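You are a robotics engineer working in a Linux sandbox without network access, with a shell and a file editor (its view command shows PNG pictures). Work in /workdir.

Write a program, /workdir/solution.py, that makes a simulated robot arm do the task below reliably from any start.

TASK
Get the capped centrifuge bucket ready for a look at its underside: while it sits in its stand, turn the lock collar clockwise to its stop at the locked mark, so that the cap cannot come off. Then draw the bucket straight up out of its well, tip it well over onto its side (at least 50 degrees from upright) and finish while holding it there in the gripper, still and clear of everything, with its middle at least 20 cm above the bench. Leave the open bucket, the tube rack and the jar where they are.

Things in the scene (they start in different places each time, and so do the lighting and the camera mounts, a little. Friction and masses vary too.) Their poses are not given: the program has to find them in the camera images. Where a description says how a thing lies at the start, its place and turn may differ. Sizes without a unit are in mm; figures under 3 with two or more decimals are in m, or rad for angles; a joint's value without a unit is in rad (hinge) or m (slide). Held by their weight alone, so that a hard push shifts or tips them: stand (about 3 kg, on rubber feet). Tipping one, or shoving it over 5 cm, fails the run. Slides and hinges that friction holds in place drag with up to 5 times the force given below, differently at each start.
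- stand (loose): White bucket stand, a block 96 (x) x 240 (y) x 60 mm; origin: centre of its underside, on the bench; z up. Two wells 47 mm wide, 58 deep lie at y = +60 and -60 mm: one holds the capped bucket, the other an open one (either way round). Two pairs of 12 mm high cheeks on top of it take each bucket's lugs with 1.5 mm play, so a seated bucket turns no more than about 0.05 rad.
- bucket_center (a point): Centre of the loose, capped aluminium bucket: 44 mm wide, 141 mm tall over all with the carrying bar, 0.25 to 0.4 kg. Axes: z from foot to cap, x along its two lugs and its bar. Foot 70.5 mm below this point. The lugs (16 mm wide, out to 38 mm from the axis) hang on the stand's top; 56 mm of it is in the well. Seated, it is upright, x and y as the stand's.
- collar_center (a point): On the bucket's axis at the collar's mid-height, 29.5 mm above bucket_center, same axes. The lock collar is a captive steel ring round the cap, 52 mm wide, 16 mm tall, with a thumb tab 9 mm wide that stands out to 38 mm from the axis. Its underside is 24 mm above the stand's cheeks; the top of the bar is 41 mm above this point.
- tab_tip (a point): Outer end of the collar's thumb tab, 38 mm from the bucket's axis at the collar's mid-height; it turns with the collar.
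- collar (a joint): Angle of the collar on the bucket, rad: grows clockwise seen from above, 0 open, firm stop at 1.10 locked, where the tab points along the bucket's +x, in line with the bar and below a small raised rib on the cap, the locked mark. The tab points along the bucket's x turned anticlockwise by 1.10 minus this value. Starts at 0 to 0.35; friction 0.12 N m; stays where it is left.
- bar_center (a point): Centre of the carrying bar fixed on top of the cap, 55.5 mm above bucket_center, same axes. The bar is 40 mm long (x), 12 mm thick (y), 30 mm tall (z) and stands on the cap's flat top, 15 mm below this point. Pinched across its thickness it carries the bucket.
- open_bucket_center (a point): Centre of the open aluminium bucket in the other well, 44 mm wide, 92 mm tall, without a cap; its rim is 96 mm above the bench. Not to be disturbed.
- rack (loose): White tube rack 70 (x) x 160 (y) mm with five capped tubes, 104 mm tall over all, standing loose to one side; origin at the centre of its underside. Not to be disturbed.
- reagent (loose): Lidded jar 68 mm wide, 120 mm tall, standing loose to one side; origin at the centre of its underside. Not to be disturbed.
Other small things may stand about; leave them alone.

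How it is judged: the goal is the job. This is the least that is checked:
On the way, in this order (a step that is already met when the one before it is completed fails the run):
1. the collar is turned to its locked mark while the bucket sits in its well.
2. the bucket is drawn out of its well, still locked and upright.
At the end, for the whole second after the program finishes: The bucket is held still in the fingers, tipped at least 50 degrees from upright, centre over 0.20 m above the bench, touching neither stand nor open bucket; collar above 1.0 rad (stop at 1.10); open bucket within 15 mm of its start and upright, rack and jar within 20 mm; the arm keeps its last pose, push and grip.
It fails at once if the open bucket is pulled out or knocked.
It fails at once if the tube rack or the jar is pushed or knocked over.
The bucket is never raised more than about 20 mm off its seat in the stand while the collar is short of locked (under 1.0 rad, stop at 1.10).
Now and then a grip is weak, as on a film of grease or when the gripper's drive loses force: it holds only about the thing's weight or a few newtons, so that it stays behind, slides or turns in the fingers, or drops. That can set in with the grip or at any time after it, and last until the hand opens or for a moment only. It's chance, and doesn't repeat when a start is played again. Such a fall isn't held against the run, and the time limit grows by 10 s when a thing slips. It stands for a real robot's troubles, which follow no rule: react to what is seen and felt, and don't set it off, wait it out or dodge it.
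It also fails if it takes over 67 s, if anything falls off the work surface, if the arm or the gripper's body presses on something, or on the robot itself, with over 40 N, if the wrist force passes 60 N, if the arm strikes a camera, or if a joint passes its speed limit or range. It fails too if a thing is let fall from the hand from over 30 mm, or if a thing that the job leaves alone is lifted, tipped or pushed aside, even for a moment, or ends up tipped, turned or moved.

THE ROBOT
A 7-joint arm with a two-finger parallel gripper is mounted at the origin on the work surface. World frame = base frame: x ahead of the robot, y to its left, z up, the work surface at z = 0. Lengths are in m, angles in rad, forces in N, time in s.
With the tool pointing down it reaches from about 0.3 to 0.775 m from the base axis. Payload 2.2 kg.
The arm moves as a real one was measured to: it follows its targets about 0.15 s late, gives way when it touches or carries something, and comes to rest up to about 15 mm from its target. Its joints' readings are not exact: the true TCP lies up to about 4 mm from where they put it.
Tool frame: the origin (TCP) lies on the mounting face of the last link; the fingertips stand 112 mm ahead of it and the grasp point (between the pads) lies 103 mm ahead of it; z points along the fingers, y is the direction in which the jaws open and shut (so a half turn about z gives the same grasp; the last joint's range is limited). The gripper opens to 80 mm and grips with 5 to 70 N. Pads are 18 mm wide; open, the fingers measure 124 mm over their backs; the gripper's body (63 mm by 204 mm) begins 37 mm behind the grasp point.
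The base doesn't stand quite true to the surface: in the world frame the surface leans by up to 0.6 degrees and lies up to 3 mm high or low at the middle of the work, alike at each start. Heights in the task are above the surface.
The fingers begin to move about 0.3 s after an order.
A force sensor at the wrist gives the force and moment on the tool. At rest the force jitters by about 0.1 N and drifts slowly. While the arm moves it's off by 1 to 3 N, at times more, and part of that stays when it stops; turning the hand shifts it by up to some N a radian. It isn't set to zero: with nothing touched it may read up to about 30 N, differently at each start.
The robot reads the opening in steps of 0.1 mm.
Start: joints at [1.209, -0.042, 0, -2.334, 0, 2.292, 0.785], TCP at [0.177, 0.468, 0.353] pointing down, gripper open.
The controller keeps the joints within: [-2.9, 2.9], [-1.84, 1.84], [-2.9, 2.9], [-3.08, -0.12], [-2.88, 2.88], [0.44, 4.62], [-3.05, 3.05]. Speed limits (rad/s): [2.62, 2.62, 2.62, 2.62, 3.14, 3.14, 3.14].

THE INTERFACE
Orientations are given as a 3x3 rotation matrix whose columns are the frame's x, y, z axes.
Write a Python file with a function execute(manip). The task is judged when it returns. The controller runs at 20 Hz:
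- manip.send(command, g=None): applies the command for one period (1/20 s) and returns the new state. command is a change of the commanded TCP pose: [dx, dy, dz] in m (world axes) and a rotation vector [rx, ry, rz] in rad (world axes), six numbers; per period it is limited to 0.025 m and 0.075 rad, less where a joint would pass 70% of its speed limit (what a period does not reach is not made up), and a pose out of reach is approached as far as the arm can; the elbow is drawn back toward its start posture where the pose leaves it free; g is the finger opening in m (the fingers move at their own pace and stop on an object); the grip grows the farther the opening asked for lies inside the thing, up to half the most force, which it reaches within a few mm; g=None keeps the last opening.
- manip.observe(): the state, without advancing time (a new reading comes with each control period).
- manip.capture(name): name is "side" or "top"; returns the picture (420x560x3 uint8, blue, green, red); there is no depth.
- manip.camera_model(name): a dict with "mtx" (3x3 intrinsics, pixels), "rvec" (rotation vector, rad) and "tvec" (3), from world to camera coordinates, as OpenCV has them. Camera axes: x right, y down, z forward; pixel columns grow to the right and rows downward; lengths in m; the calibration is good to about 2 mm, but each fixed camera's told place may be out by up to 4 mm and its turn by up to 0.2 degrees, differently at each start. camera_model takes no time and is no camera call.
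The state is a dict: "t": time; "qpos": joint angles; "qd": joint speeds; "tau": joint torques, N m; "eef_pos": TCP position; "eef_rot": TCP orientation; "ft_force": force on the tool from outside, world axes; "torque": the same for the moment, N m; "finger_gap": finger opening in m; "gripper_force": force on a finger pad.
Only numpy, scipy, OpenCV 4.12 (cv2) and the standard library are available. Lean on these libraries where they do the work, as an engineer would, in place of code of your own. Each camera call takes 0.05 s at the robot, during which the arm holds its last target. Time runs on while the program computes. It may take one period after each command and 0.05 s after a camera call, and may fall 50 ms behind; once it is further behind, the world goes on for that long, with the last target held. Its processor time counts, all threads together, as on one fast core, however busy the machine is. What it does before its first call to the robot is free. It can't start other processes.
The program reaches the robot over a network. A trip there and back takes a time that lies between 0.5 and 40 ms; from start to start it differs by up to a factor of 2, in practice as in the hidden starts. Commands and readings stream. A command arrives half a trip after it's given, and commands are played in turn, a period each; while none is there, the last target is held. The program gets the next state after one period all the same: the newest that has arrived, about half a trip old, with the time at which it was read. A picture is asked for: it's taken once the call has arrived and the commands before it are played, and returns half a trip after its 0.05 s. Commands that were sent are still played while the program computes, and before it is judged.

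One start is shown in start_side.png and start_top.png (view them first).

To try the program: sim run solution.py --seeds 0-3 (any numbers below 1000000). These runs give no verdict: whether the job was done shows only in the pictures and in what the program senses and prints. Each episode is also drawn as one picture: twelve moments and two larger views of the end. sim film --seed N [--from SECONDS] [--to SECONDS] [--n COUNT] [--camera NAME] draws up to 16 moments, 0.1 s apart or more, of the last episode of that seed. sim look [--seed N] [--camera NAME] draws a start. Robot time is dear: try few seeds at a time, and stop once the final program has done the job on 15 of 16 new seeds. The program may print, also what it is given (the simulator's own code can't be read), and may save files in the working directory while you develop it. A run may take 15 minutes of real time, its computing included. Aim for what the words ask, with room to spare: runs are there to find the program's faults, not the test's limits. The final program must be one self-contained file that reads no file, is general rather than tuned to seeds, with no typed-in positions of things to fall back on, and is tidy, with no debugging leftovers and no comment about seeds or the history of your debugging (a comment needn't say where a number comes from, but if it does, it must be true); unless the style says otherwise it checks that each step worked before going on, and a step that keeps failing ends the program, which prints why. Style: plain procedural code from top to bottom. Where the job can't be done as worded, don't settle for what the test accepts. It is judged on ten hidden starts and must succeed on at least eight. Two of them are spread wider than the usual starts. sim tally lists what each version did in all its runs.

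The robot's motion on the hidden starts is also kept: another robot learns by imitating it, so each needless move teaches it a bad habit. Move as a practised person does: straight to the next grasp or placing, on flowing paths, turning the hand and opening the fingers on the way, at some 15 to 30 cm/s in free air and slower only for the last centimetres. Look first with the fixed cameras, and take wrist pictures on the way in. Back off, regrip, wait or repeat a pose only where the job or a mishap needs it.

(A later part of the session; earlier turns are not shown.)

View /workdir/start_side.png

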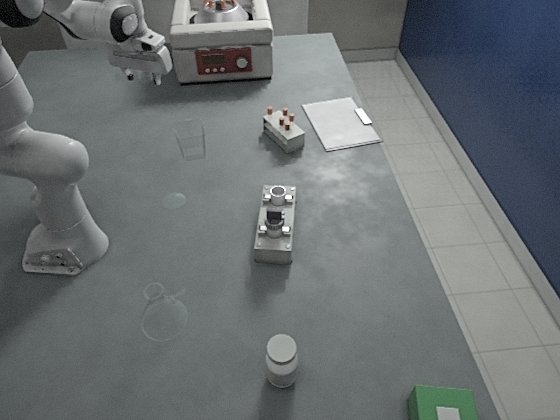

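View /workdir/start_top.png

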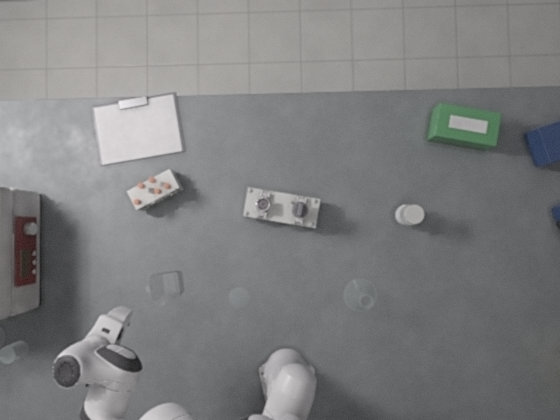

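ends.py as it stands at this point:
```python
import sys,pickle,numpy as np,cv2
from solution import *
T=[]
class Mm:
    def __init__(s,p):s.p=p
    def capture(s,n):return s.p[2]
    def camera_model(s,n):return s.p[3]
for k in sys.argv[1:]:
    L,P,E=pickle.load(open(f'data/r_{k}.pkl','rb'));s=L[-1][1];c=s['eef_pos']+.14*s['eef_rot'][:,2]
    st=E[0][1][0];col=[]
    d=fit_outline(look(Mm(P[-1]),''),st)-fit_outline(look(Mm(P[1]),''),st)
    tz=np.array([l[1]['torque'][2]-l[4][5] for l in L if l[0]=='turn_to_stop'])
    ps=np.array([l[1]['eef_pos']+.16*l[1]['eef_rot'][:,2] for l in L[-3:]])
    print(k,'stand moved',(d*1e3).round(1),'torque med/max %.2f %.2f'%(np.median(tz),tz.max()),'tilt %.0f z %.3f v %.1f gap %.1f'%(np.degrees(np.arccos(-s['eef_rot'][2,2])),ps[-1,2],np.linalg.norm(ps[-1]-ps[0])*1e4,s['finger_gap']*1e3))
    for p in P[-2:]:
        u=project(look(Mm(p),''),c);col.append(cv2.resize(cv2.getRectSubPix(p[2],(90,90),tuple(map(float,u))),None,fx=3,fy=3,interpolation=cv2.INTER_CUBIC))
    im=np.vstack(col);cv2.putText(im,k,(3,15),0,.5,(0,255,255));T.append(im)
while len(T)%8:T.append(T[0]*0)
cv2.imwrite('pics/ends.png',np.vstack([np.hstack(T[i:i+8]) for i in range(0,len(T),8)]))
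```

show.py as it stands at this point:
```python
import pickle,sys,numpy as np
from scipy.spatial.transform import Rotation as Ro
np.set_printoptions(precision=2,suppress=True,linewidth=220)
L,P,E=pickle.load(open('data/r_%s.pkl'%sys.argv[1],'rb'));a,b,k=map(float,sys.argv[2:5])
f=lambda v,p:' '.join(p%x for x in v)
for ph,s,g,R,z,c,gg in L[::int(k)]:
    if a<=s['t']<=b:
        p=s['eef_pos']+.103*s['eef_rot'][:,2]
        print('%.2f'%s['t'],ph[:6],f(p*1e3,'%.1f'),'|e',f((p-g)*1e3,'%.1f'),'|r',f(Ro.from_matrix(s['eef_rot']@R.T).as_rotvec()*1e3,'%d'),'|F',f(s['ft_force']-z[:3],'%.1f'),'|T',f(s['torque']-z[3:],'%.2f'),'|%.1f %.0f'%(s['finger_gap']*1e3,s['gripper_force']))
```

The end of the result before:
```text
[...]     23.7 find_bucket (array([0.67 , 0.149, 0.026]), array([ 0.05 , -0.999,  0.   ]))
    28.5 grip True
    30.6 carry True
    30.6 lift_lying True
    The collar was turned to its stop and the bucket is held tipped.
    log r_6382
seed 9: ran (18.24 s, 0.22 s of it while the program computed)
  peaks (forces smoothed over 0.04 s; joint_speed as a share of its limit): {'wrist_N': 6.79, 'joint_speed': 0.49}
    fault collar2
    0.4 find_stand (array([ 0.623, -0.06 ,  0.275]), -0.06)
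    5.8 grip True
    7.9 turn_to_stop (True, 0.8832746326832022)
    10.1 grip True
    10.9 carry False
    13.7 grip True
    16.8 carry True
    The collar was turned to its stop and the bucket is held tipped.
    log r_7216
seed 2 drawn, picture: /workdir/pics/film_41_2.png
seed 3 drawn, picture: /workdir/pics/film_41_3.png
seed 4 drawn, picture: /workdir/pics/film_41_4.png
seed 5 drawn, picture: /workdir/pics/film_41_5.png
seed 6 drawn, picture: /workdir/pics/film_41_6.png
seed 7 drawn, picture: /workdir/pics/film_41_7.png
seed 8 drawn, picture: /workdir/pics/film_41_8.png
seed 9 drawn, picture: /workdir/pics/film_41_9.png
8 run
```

```bash
cd /workdir; for k in 2180 1072 9822 6382; do cp data/r_$k.pkl drops/b$k.pkl; done; python3 ends.py 2180 2724 2141 4298 1072 9822 6382 7216; echo 9; python3 show.py 7216 10 13 2; echo 7; python3 show.py 9822 10.8 12.2 2; echo 8; python3 show.py 6382 12.6 18.6 3; echo 4; python3 show.py 2141 11.8 17 3; python3 - <<'E'
import pickle,numpy as np
L,P,E=pickle.load(open('data/r_1072.pkl','rb'))
for l in L:
    if abs(l[1]['qd']).max()>1.4 or abs(l[5][:3]).max()>.02: print(l[0],l[1]['t'],l[1]['qd'].round(1),l[5].round(3))
E
sim film --seed 7 --from 10.8 --to 15 --n 12
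```

View /workdir/pics/ends.png

View /workdir/pics/film_41_7.png

```text
2180 stand moved [ 0.2  0.2 -1.9] torque med/max 0.15 0.94 tilt 18 z 0.213 v 4.2 gap 43.3
2724 stand moved [-0.2 -0.3 -4.3] torque med/max 0.32 1.17 tilt 68 z 0.249 v 6.2 gap 11.9
2141 stand moved [0.5 0.3 0.6] torque med/max 0.31 1.13 tilt 69 z 0.247 v 6.0 gap 11.9
4298 stand moved [-0.2 -0.5 -5.5] torque med/max -0.02 1.04 tilt 69 z 0.249 v 6.2 gap 11.9
1072 stand moved [ 0.1 -0.1 -0.2] torque med/max 0.08 1.11 tilt 18 z 0.214 v 4.3 gap 43.3
9822 stand moved [  0.3  -0.3 -11.8] torque med/max 0.48 1.21 tilt 1 z 0.191 v 15.2 gap 80.0
6382 stand moved [-0.1 -0.2 -0.3] torque med/max 0.48 1.18 tilt 1 z 0.211 v 2.6 gap 43.3
7216 stand moved [ 0.7 -0.   1.5] torque med/max 0.65 0.97 tilt 67 z 0.243 v 1.3 gap 11.9
9
10.01 grip 636.8 -119.2 130.9 |e -2.7 -1.7 -0.1 |r -3 -3 0 |F 0.7 -0.9 -3.1 |T -0.20 -0.35 0.07 |12.0 34
10.11 carry 636.7 -119.1 130.8 |e -2.7 -1.6 -0.4 |r -1 -3 0 |F 0.9 -1.9 -1.7 |T -0.46 -0.33 0.10 |12.1 34
10.21 carry 636.6 -120.5 131.0 |e -2.9 -2.9 -1.8 |r -5 -2 3 |F 1.7 -2.0 -1.7 |T -0.48 -0.51 0.32 |11.9 35
10.31 carry 636.8 -120.2 131.0 |e -2.8 -2.6 -6.2 |r -6 -2 5 |F 0.4 -2.9 -2.1 |T -0.79 -0.18 0.29 |11.9 35
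10.41 carry 636.8 -120.2 131.1 |e -2.7 -2.6 -12.5 |r -6 -2 7 |F 0.5 -3.1 -5.2 |T -0.84 -0.20 0.29 |11.9 35
10.51 carry 637.2 -120.1 132.3 |e -2.3 -2.5 -18.3 |r -6 0 8 |F -0.6 -3.2 -6.2 |T -0.90 -0.11 0.29 |11.9 35
10.61 carry 638.5 -119.9 137.2 |e -1.0 -2.2 -20.5 |r -4 0 8 |F -0.1 -3.1 -6.2 |T -0.88 -0.14 0.28 |11.9 35
10.71 carry 640.1 -119.1 146.1 |e 0.5 -1.4 -19.4 |r -2 0 6 |F -0.2 -2.5 -5.5 |T -0.56 -0.12 0.24 |11.7 35
10.81 carry 640.9 -117.3 157.0 |e 1.4 0.4 -18.1 |r 0 0 3 |F 0.0 -1.7 -3.2 |T -0.51 -0.10 0.07 |10.0 29
10.91 still_ 641.7 -115.0 170.2 |e 2.2 2.7 -10.7 |r 4 -2 -2 |F 0.4 -0.7 -0.2 |T 0.00 -0.04 0.01 |1.3 0
11.01 releas 641.5 -113.2 183.8 |e 2.0 4.5 3.0 |r 7 -3 -5 |F -0.1 0.2 0.4 |T 0.01 -0.05 0.00 |0.5 0
11.11 releas 640.4 -113.0 191.8 |e 0.9 4.7 10.9 |r 9 -2 -7 |F -0.5 0.6 1.6 |T -0.01 -0.01 0.01 |0.5 0
11.21 releas 639.7 -113.5 192.2 |e 0.1 4.2 11.3 |r 11 0 -8 |F -0.4 -0.1 -0.5 |T -0.02 0.00 0.01 |0.5 0
11.31 releas 639.2 -113.6 191.3 |e -0.3 4.1 10.4 |r 11 1 -9 |F -0.6 -0.2 -0.2 |T -0.03 -0.01 0.01 |3.9 0
11.41 releas 639.2 -113.4 191.1 |e -0.3 4.3 10.3 |r 11 1 -9 |F -0.3 -0.0 0.0 |T -0.02 -0.02 0.00 |12.9 0
11.51 releas 639.2 -113.2 191.1 |e -0.3 4.4 10.2 |r 11 1 -9 |F -0.2 -0.0 0.1 |T -0.02 -0.03 0.01 |22.8 0
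11.61 releas 639.2 -113.2 191.1 |e -0.3 4.5 10.2 |r 11 1 -9 |F -0.5 0.0 -0.0 |T -0.02 -0.02 0.01 |32.8 0
11.71 reach 639.2 -113.3 191.1 |e -0.3 4.4 10.9 |r 11 1 -9 |F -0.1 -0.1 -0.1 |T 0.00 0.01 -0.00 |39.0 0
11.81 reach 639.1 -113.5 190.9 |e -0.4 4.2 13.8 |r 11 2 -8 |F -0.0 0.1 0.0 |T 0.00 -0.01 -0.00 |39.9 0
11.91 reach 638.4 -114.2 189.5 |e -1.1 3.5 18.9 |r 10 5 -7 |F -0.0 -0.2 0.6 |T -0.00 -0.01 -0.00 |40.0 0
12.01 reach 636.8 -114.9 185.1 |e -2.7 2.7 22.5 |r 9 12 -7 |F 0.2 -0.5 1.0 |T -0.00 -0.03 0.00 |40.0 0
12.11 reach 634.5 -115.3 177.3 |e -5.0 2.2 22.1 |r 9 25 -6 |F -0.4 0.7 -0.3 |T -0.00 -0.02 0.00 |40.0 0
12.21 reach 633.5 -115.8 167.7 |e -6.0 1.7 19.5 |r 8 33 -5 |F -0.6 -0.7 -0.3 |T -0.00 -0.02 -0.00 |40.0 0
12.31 reach 634.2 -116.4 158.0 |e -5.2 1.2 16.7 |r 6 32 -4 |F -0.2 -0.1 0.2 |T 0.00 -0.04 0.00 |40.0 0
12.41 reach 635.5 -116.8 149.0 |e -4.0 0.7 13.7 |r 4 29 -3 |F -0.4 0.2 -0.1 |T 0.01 -0.04 0.00 |40.0 0
12.51 reach 636.7 -117.0 141.0 |e -2.8 0.5 9.1 |r 2 25 -2 |F 0.1 -0.1 -0.4 |T 0.01 -0.04 0.01 |40.0 0
12.61 reach 637.8 -117.2 134.2 |e -1.7 0.2 3.2 |r 0 21 -1 |F -0.0 0.3 -0.8 |T 0.02 -0.03 -0.00 |40.0 0
12.71 reach 638.8 -117.4 130.0 |e -0.7 0.1 -1.0 |r 0 17 -1 |F 0.2 -0.1 -0.6 |T 0.02 -0.02 -0.00 |40.0 0
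12.81 grip 639.8 -117.6 129.0 |e 0.3 -0.1 -2.0 |r -1 12 0 |F -0.6 -0.2 0.3 |T 0.00 0.01 0.01 |40.0 0
12.91 grip 640.7 -117.8 129.3 |e 1.2 -0.3 -1.7 |r -1 8 -1 |F -0.3 -0.3 0.8 |T 0.00 0.03 0.00 |40.0 0
7
10.88 carry 577.6 261.0 151.8 |e -0.3 -0.7 -18.3 |r 1 1 6 |F -0.4 -0.3 -4.0 |T -0.02 -0.02 -0.01 |11.9 34
10.97 carry 577.6 260.3 162.2 |e -0.2 -1.3 -18.6 |r 1 2 6 |F 0.1 -0.2 -4.1 |T -0.02 -0.01 -0.00 |11.9 34
11.07 carry 577.5 260.3 172.8 |e -0.3 -1.4 -21.4 |r 1 2 6 |F 0.1 -0.1 -4.1 |T -0.02 -0.00 -0.01 |11.9 34
11.18 carry 577.6 260.7 184.5 |e 0.6 -1.1 -25.2 |r 3 2 7 |F -0.8 0.1 -1.7 |T 0.01 0.02 -0.00 |12.2 0
11.28 carry 578.8 261.7 200.8 |e 6.3 -0.9 -25.4 |r 24 -6 9 |F -0.2 -0.2 0.1 |T -0.00 -0.04 -0.01 |13.8 0
11.38 carry 578.1 262.2 219.8 |e 15.6 -2.4 -20.1 |r 84 -23 12 |F -0.1 0.1 -0.6 |T -0.00 -0.09 -0.01 |14.0 0
11.47 carry 572.3 262.2 237.5 |e 21.5 -4.7 -10.6 |r 162 -38 17 |F 0.4 -1.1 0.6 |T -0.01 -0.16 0.01 |14.0 0
11.57 carry 560.0 263.7 251.3 |e 19.7 -5.3 -1.5 |r 211 -42 19 |F 0.3 -1.3 0.5 |T 0.03 -0.13 0.01 |13.6 0
11.68 carry 544.3 268.1 259.8 |e 13.5 -2.7 4.0 |r 231 -40 21 |F 0.4 -0.0 0.8 |T 0.28 -0.18 0.02 |6.3 0
11.78 reach 528.9 272.0 264.6 |e -1.9 1.2 8.5 |r 133 -10 27 |F -1.2 0.1 -0.5 |T 0.42 -0.11 0.00 |0.8 0
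11.88 reach 520.3 275.2 266.6 |e -10.3 4.2 9.0 |r 56 6 30 |F -1.1 2.1 0.2 |T 0.20 0.08 -0.03 |0.5 0
11.97 reach 521.8 274.5 264.9 |e -7.0 2.6 2.8 |r 25 8 26 |F 1.1 0.7 -0.0 |T 0.12 -0.10 0.02 |0.5 0
12.07 reach 526.5 269.5 263.6 |e 2.8 -5.2 -4.9 |r 11 9 8 |F 1.2 -1.6 -0.9 |T -0.07 -0.15 0.06 |0.8 0
12.18 reach 528.3 267.6 265.9 |e 13.7 -12.2 -8.6 |r 1 7 -18 |F -0.4 -1.0 -0.0 |T -0.04 0.01 -0.01 |8.2 0
8
12.72 carry 539.5 143.8 266.7 |e -26.1 -13.9 2.3 |r 237 93 27 |F -0.4 0.4 -4.1 |T 1.64 0.50 -0.04 |11.9 35
12.87 carry 551.2 158.3 267.2 |e -25.8 -14.4 2.4 |r 187 82 31 |F 0.3 -0.4 -3.1 |T 1.48 0.43 -0.03 |12.5 1
13.02 still_ 565.1 173.0 266.0 |e -17.4 -7.0 1.0 |r 103 59 34 |F -0.2 0.5 -6.1 |T 2.27 0.70 -0.04 |21.3 9
13.17 still_ 575.5 184.0 263.7 |e -7.0 4.1 -1.3 |r 47 42 31 |F 0.5 1.6 -5.4 |T 2.08 0.56 0.09 |22.1 5
13.32 still_ 579.6 184.1 265.2 |e -2.9 4.1 0.2 |r 31 32 23 |F -0.1 1.3 -5.6 |T 2.28 0.64 0.03 |18.7 30
13.47 still_ 581.2 181.6 268.1 |e -1.3 1.6 3.1 |r 22 23 20 |F -0.3 0.2 -4.8 |T 2.13 0.60 -0.01 |14.7 33
13.62 reach 581.3 181.9 270.0 |e -1.2 1.8 5.2 |r 14 17 21 |F -0.1 0.3 -4.3 |T 2.06 0.60 -0.01 |14.7 32
13.77 reach 580.7 182.4 271.3 |e -2.7 1.2 9.5 |r -4 10 20 |F -0.1 0.4 0.4 |T -0.00 -0.01 0.00 |14.7 32
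13.92 reach 579.2 181.3 269.0 |e -5.4 -1.5 17.5 |r -95 -12 13 |F 0.4 0.1 0.3 |T -0.10 -0.03 -0.03 |14.7 32
14.07 reach 579.0 182.4 257.6 |e -6.3 -1.3 16.7 |r -197 -40 6 |F -1.2 0.2 -0.9 |T 0.04 0.00 -0.02 |14.7 32
14.22 reach 583.5 184.9 241.6 |e -2.1 0.8 9.1 |r -235 -64 -7 |F 1.2 0.1 -0.2 |T 0.01 -0.03 0.01 |14.7 32
14.37 reach 591.0 184.6 230.8 |e 5.2 0.2 6.1 |r -241 -65 -20 |F 0.3 0.8 0.1 |T -0.19 -0.12 0.05 |14.7 31
14.52 reach 595.5 181.9 224.8 |e 9.6 -2.7 7.8 |r -238 -55 -23 |F 0.3 -0.8 0.7 |T -0.32 -0.12 0.01 |14.7 31
14.67 reach 593.5 180.9 217.6 |e 7.4 -4.0 8.9 |r -233 -43 -18 |F -0.7 -0.5 0.4 |T -0.28 -0.03 -0.03 |14.6 31
14.82 reach 589.5 182.2 208.7 |e 3.2 -2.9 10.7 |r -223 -31 -9 |F 0.2 0.2 -0.2 |T -0.27 -0.09 -0.01 |13.6 31
14.97 reach 586.4 182.5 197.8 |e -0.1 -2.8 15.0 |r -163 -10 -1 |F 0.1 -0.4 1.2 |T -0.55 -0.16 0.01 |13.0 32
15.12 reach 583.3 181.2 185.4 |e -3.3 -4.3 16.5 |r -51 16 3 |F 0.5 -1.3 0.2 |T -0.89 -0.23 0.01 |13.0 32
15.27 reach 580.6 182.4 172.7 |e -6.0 -3.1 14.8 |r -2 20 5 |F 0.3 -0.8 0.1 |T -1.05 -0.23 0.01 |13.0 32
15.42 reach 580.0 187.8 160.0 |e -6.7 2.2 12.7 |r 10 14 6 |F 0.2 -0.2 0.3 |T -0.95 -0.20 0.01 |13.0 32
15.57 reach 581.7 189.1 148.4 |e -5.0 3.5 11.4 |r 14 8 6 |F 0.1 -0.6 0.4 |T -1.04 -0.24 0.01 |13.0 31
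15.72 releas 584.5 188.9 141.6 |e -2.1 3.3 -3.1 |r 17 -1 4 |F -0.3 -1.4 8.3 |T -0.93 0.12 0.03 |13.1 34
15.87 releas 585.7 188.5 142.1 |e -1.0 2.9 -2.6 |r 18 -4 3 |F -0.1 -0.6 3.0 |T -0.88 -0.11 0.02 |13.0 32
16.02 releas 585.9 188.6 142.4 |e -0.7 3.0 -2.3 |r 18 -4 3 |F 0.0 -1.0 3.7 |T -1.01 -0.16 0.01 |13.8 2
16.17 releas 586.7 188.8 143.1 |e 0.0 3.2 -1.6 |r 19 -6 3 |F 0.1 -1.1 3.3 |T -0.99 -0.21 0.01 |26.2 0
16.32 reach 586.7 188.8 143.1 |e 0.1 3.2 -1.4 |r 19 -6 3 |F 0.0 -1.1 3.3 |T -0.99 -0.21 0.01 |38.6 0
16.47 reach 586.7 188.8 143.1 |e 0.1 3.2 2.0 |r 19 -6 3 |F -0.0 0.0 -0.1 |T -0.00 0.01 0.01 |39.9 0
16.62 reach 586.8 188.4 143.1 |e 0.2 2.8 10.3 |r 19 -6 2 |F -0.0 0.3 0.3 |T -0.00 -0.01 -0.00 |40.0 0
16.77 reach 586.0 187.1 139.4 |e -0.6 1.5 11.8 |r 16 -1 1 |F -0.4 0.9 0.9 |T 0.04 -0.00 0.00 |40.0 0
16.92 reach 584.4 186.3 131.0 |e -2.3 0.7 4.0 |r 13 8 0 |F -0.3 0.5 0.3 |T 0.05 0.01 0.00 |40.0 0
17.07 grip 584.4 185.9 126.3 |e -2.3 0.3 -0.7 |r 13 8 0 |F 0.2 0.2 -0.0 |T 0.01 -0.01 -0.00 |40.0 0
17.22 grip 584.9 185.7 126.2 |e -1.8 0.1 -0.8 |r 13 6 0 |F 0.2 0.0 -0.1 |T -0.00 -0.01 -0.01 |40.0 0
17.37 grip 585.2 185.9 126.3 |e -1.5 0.3 -0.7 |r 12 4 1 |F 0.2 0.0 -0.3 |T 0.01 -0.01 -0.01 |31.6 0
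17.52 grip 585.4 185.9 126.4 |e -1.2 0.3 -0.6 |r 9 2 4 |F -0.0 -0.2 -0.3 |T 0.01 -0.00 -0.00 |19.2 0
17.67 grip 585.6 185.9 126.5 |e -1.1 0.3 -0.5 |r 8 2 4 |F 0.0 0.1 -0.3 |T 0.02 -0.00 -0.01 |14.0 0
17.82 grip 585.6 185.8 126.5 |e -1.1 0.1 -0.5 |r 7 1 4 |F 0.0 0.1 -0.3 |T 0.01 -0.00 -0.01 |9.3 0
17.97 grip 585.6 185.7 126.5 |e -1.1 0.1 -0.5 |r 7 1 4 |F 0.0 -0.1 -0.3 |T 0.02 -0.01 -0.00 |0.7 0
18.12 grip 585.6 185.7 126.5 |e -1.1 0.1 -0.5 |r 7 1 4 |F -0.1 -0.3 -0.2 |T 0.02 -0.00 -0.00 |0.5 0
18.27 grip 585.6 185.7 126.5 |e -1.1 0.1 -0.5 |r 7 1 4 |F 0.0 -0.1 -0.2 |T 0.01 -0.00 -0.00 |0.5 0
18.42 grip 585.6 185.7 126.5 |e -1.1 0.1 -0.5 |r 7 1 4 |F 0.1 -0.2 -0.3 |T 0.02 -0.00 -0.01 |0.5 0
18.57 releas 585.6 185.7 126.5 |e -1.1 0.1 -0.5 |r 7 1 5 |F 0.0 -0.0 -0.4 |T 0.02 -0.00 -0.00 |0.5 0
4
11.82 carry 503.2 101.4 262.9 |e 8.0 -2.5 -2.1 |r 117 -5 -6 |F -0.3 0.5 -5.8 |T 2.00 -1.14 -0.19 |11.9 35
11.97 carry 492.5 106.6 264.4 |e 0.5 1.7 -0.6 |r 51 21 -5 |F 0.1 1.1 -7.2 |T 2.44 -1.28 -0.34 |19.3 9
12.12 still_ 490.3 108.1 266.4 |e -1.7 3.1 1.4 |r 36 22 -5 |F -0.5 0.6 -6.4 |T 2.11 -1.19 -0.22 |22.0 5
12.28 still_ 491.0 105.6 267.7 |e -1.0 0.6 2.7 |r 30 19 -9 |F 0.5 0.3 -6.2 |T 2.13 -1.27 -0.12 |21.8 10
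12.43 still_ 491.2 104.9 268.7 |e -0.8 -0.0 3.7 |r 26 16 -10 |F -0.5 -0.3 -5.2 |T 1.80 -1.07 -0.15 |14.4 31
12.57 still_ 491.3 105.0 269.8 |e -0.7 0.0 4.8 |r 22 13 -10 |F 0.1 0.2 -5.7 |T 2.10 -1.22 -0.17 |14.1 33
12.72 reach 491.4 105.3 270.7 |e -0.6 0.4 7.5 |r 13 12 -8 |F -0.1 0.1 0.2 |T -0.01 0.01 0.00 |14.1 33
12.88 reach 491.1 105.2 270.2 |e -0.8 0.2 15.5 |r -46 38 -6 |F 0.1 -0.1 0.2 |T -0.01 0.00 0.00 |14.1 33
13.03 reach 490.8 105.5 263.2 |e -1.1 0.5 19.9 |r -165 99 0 |F -0.6 0.1 0.5 |T -0.09 0.08 -0.06 |14.1 33
13.18 reach 495.7 106.9 245.3 |e 3.8 1.9 10.8 |r -236 127 6 |F 0.9 0.6 -1.8 |T 0.12 -0.05 0.05 |14.1 33
13.32 reach 499.7 105.6 232.9 |e 7.8 0.6 6.2 |r -256 133 8 |F -0.7 0.2 1.5 |T -0.14 0.06 0.02 |14.1 33
13.47 reach 499.8 102.2 227.6 |e 8.0 -2.8 8.4 |r -250 126 2 |F 0.5 -0.8 0.9 |T -0.29 0.14 0.03 |14.0 32
13.62 reach 496.1 100.3 221.6 |e 4.2 -4.7 10.3 |r -245 113 -11 |F -0.6 0.5 -0.2 |T -0.29 0.17 -0.01 |14.0 32
13.78 reach 491.1 101.2 211.8 |e -0.7 -3.8 9.8 |r -238 105 -19 |F -0.1 0.1 -0.4 |T -0.06 0.07 0.01 |13.9 32
13.93 reach 487.5 102.9 200.3 |e -4.3 -2.1 11.8 |r -205 93 -14 |F -0.4 -0.8 0.6 |T -0.64 0.36 0.03 |12.4 33
14.07 reach 484.8 103.1 187.4 |e -7.0 -1.9 14.1 |r -95 44 -9 |F 0.8 0.4 0.2 |T -0.76 0.43 0.06 |12.4 33
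14.22 reach 482.1 101.6 174.4 |e -9.7 -3.4 12.8 |r -18 3 -4 |F -0.3 -1.5 -0.1 |T -1.09 0.58 0.07 |12.4 33
14.38 reach 480.9 104.6 165.7 |e -10.9 -0.4 14.6 |r 5 -13 0 |F -0.4 -0.7 0.7 |T -1.08 0.64 0.09 |12.4 33
14.53 reach 482.2 107.2 156.1 |e -9.7 2.2 15.5 |r 12 -18 0 |F 0.2 -0.6 1.3 |T -1.06 0.61 0.09 |12.4 33
14.68 reach 482.6 106.4 143.5 |e -9.2 1.4 12.3 |r 11 -15 0 |F -0.3 -0.2 0.3 |T -1.10 0.63 0.08 |12.4 33
14.82 releas 487.4 107.0 141.4 |e -4.5 2.0 -2.9 |r 15 -24 0 |F -1.5 -0.5 14.0 |T -0.83 1.10 0.10 |12.2 34
14.97 releas 489.0 107.0 142.1 |e -2.8 2.0 -2.1 |r 16 -26 0 |F -0.2 -0.7 0.3 |T -1.08 0.71 0.09 |12.1 34
15.12 releas 489.6 106.6 142.3 |e -2.3 1.6 -2.0 |r 17 -27 -1 |F -0.0 -0.6 3.7 |T -1.08 0.61 0.09 |15.5 0
15.28 releas 491.0 107.4 143.5 |e -0.8 2.5 -0.8 |r 19 -29 -1 |F 0.1 -0.6 4.2 |T -0.99 0.58 0.08 |29.5 0
15.43 reach 491.0 107.8 143.4 |e -0.9 2.8 -0.2 |r 20 -29 -1 |F -0.2 0.3 0.1 |T 0.01 0.03 0.01 |39.3 0
15.57 reach 491.0 107.7 143.3 |e -0.9 2.7 5.2 |r 21 -29 -1 |F -0.0 0.2 0.2 |T 0.02 -0.00 0.01 |40.0 0
15.72 reach 490.7 107.2 142.3 |e -1.2 2.2 12.3 |r 21 -27 -2 |F 0.2 -0.1 1.0 |T 0.03 -0.04 0.00 |40.0 0
15.88 reach 488.5 106.0 135.5 |e -3.3 1.0 8.4 |r 16 -14 -2 |F 0.4 -0.1 0.6 |T 0.02 -0.04 -0.00 |40.0 0
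16.02 reach 488.5 105.2 128.4 |e -3.4 0.2 1.4 |r 10 -3 1 |F -0.2 -0.2 -0.3 |T 0.03 -0.05 -0.00 |40.0 0
16.18 grip 490.9 105.2 125.8 |e -1.0 0.2 -1.2 |r 6 -1 6 |F -0.4 0.4 0.0 |T 0.03 -0.01 0.00 |40.0 0
16.32 grip 492.4 105.3 125.6 |e 0.6 0.3 -1.4 |r 4 -3 10 |F -0.3 0.2 -0.3 |T 0.02 0.01 0.01 |40.0 0
16.48 grip 492.9 105.2 125.8 |e 1.1 0.2 -1.2 |r 3 -3 13 |F -0.3 0.2 0.4 |T 0.03 0.00 0.00 |32.3 0
16.62 grip 493.2 104.9 126.0 |e 1.4 -0.1 -1.0 |r 2 -4 14 |F 0.3 0.0 0.1 |T -0.00 -0.02 -0.01 |19.6 0
16.77 grip 493.3 104.7 125.9 |e 1.4 -0.3 -1.1 |r 2 -4 15 |F -0.2 -0.2 0.4 |T -0.11 0.02 -0.01 |14.2 1
16.93 grip 493.6 104.9 126.2 |e 1.7 -0.1 -0.8 |r 2 -5 17 |F -0.2 0.3 0.1 |T 0.06 0.04 0.00 |11.9 35
reach 21.5333 [ 0.1  0.7 -0.4  0.3  1.5  0.5 -1.7] [ 0.006 -0.008 -0.008 -0.002  0.001 -0.001]
reach 21.5833 [ 0.2  0.7 -0.3  0.3  1.8  0.4 -1.9] [ 0.005 -0.006 -0.008 -0.002  0.001 -0.001]
reach 21.6333 [ 0.2  0.7 -0.1  0.3  2.   0.3 -1.9] [ 0.003 -0.004 -0.009 -0.002  0.001 -0.001]
reach 21.6833 [ 0.1  0.7  0.1  0.3  2.1  0.3 -1.9] [ 0.002 -0.002 -0.01  -0.002  0.001 -0.001]
reach 21.7333 [-0.   0.6  0.3  0.3  2.2  0.2 -1.8] [ 0.001 -0.001 -0.01  -0.002  0.001 -0.001]
reach 21.7833 [-0.3  0.6  0.8  0.3  2.2  0.3 -1.8] [ 0.001 -0.001 -0.009 -0.001  0.001 -0.002]
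reach 21.8333 [-0.8  0.6  1.2  0.3  2.   0.3 -1.6] [ 0.001 -0.001 -0.009 -0.001  0.001 -0.002]
reach 21.8833 [-1.1  0.7  1.4  0.3  1.6  0.4 -1.2] [ 0.001 -0.    -0.008 -0.001  0.001 -0.002]
reach 21.9333 [-1.2  0.7  1.5  0.2  1.1  0.5 -0.9] [ 0.    -0.001 -0.008 -0.001  0.001 -0.002]
picture: /workdir/pics/part_0_7.png
```

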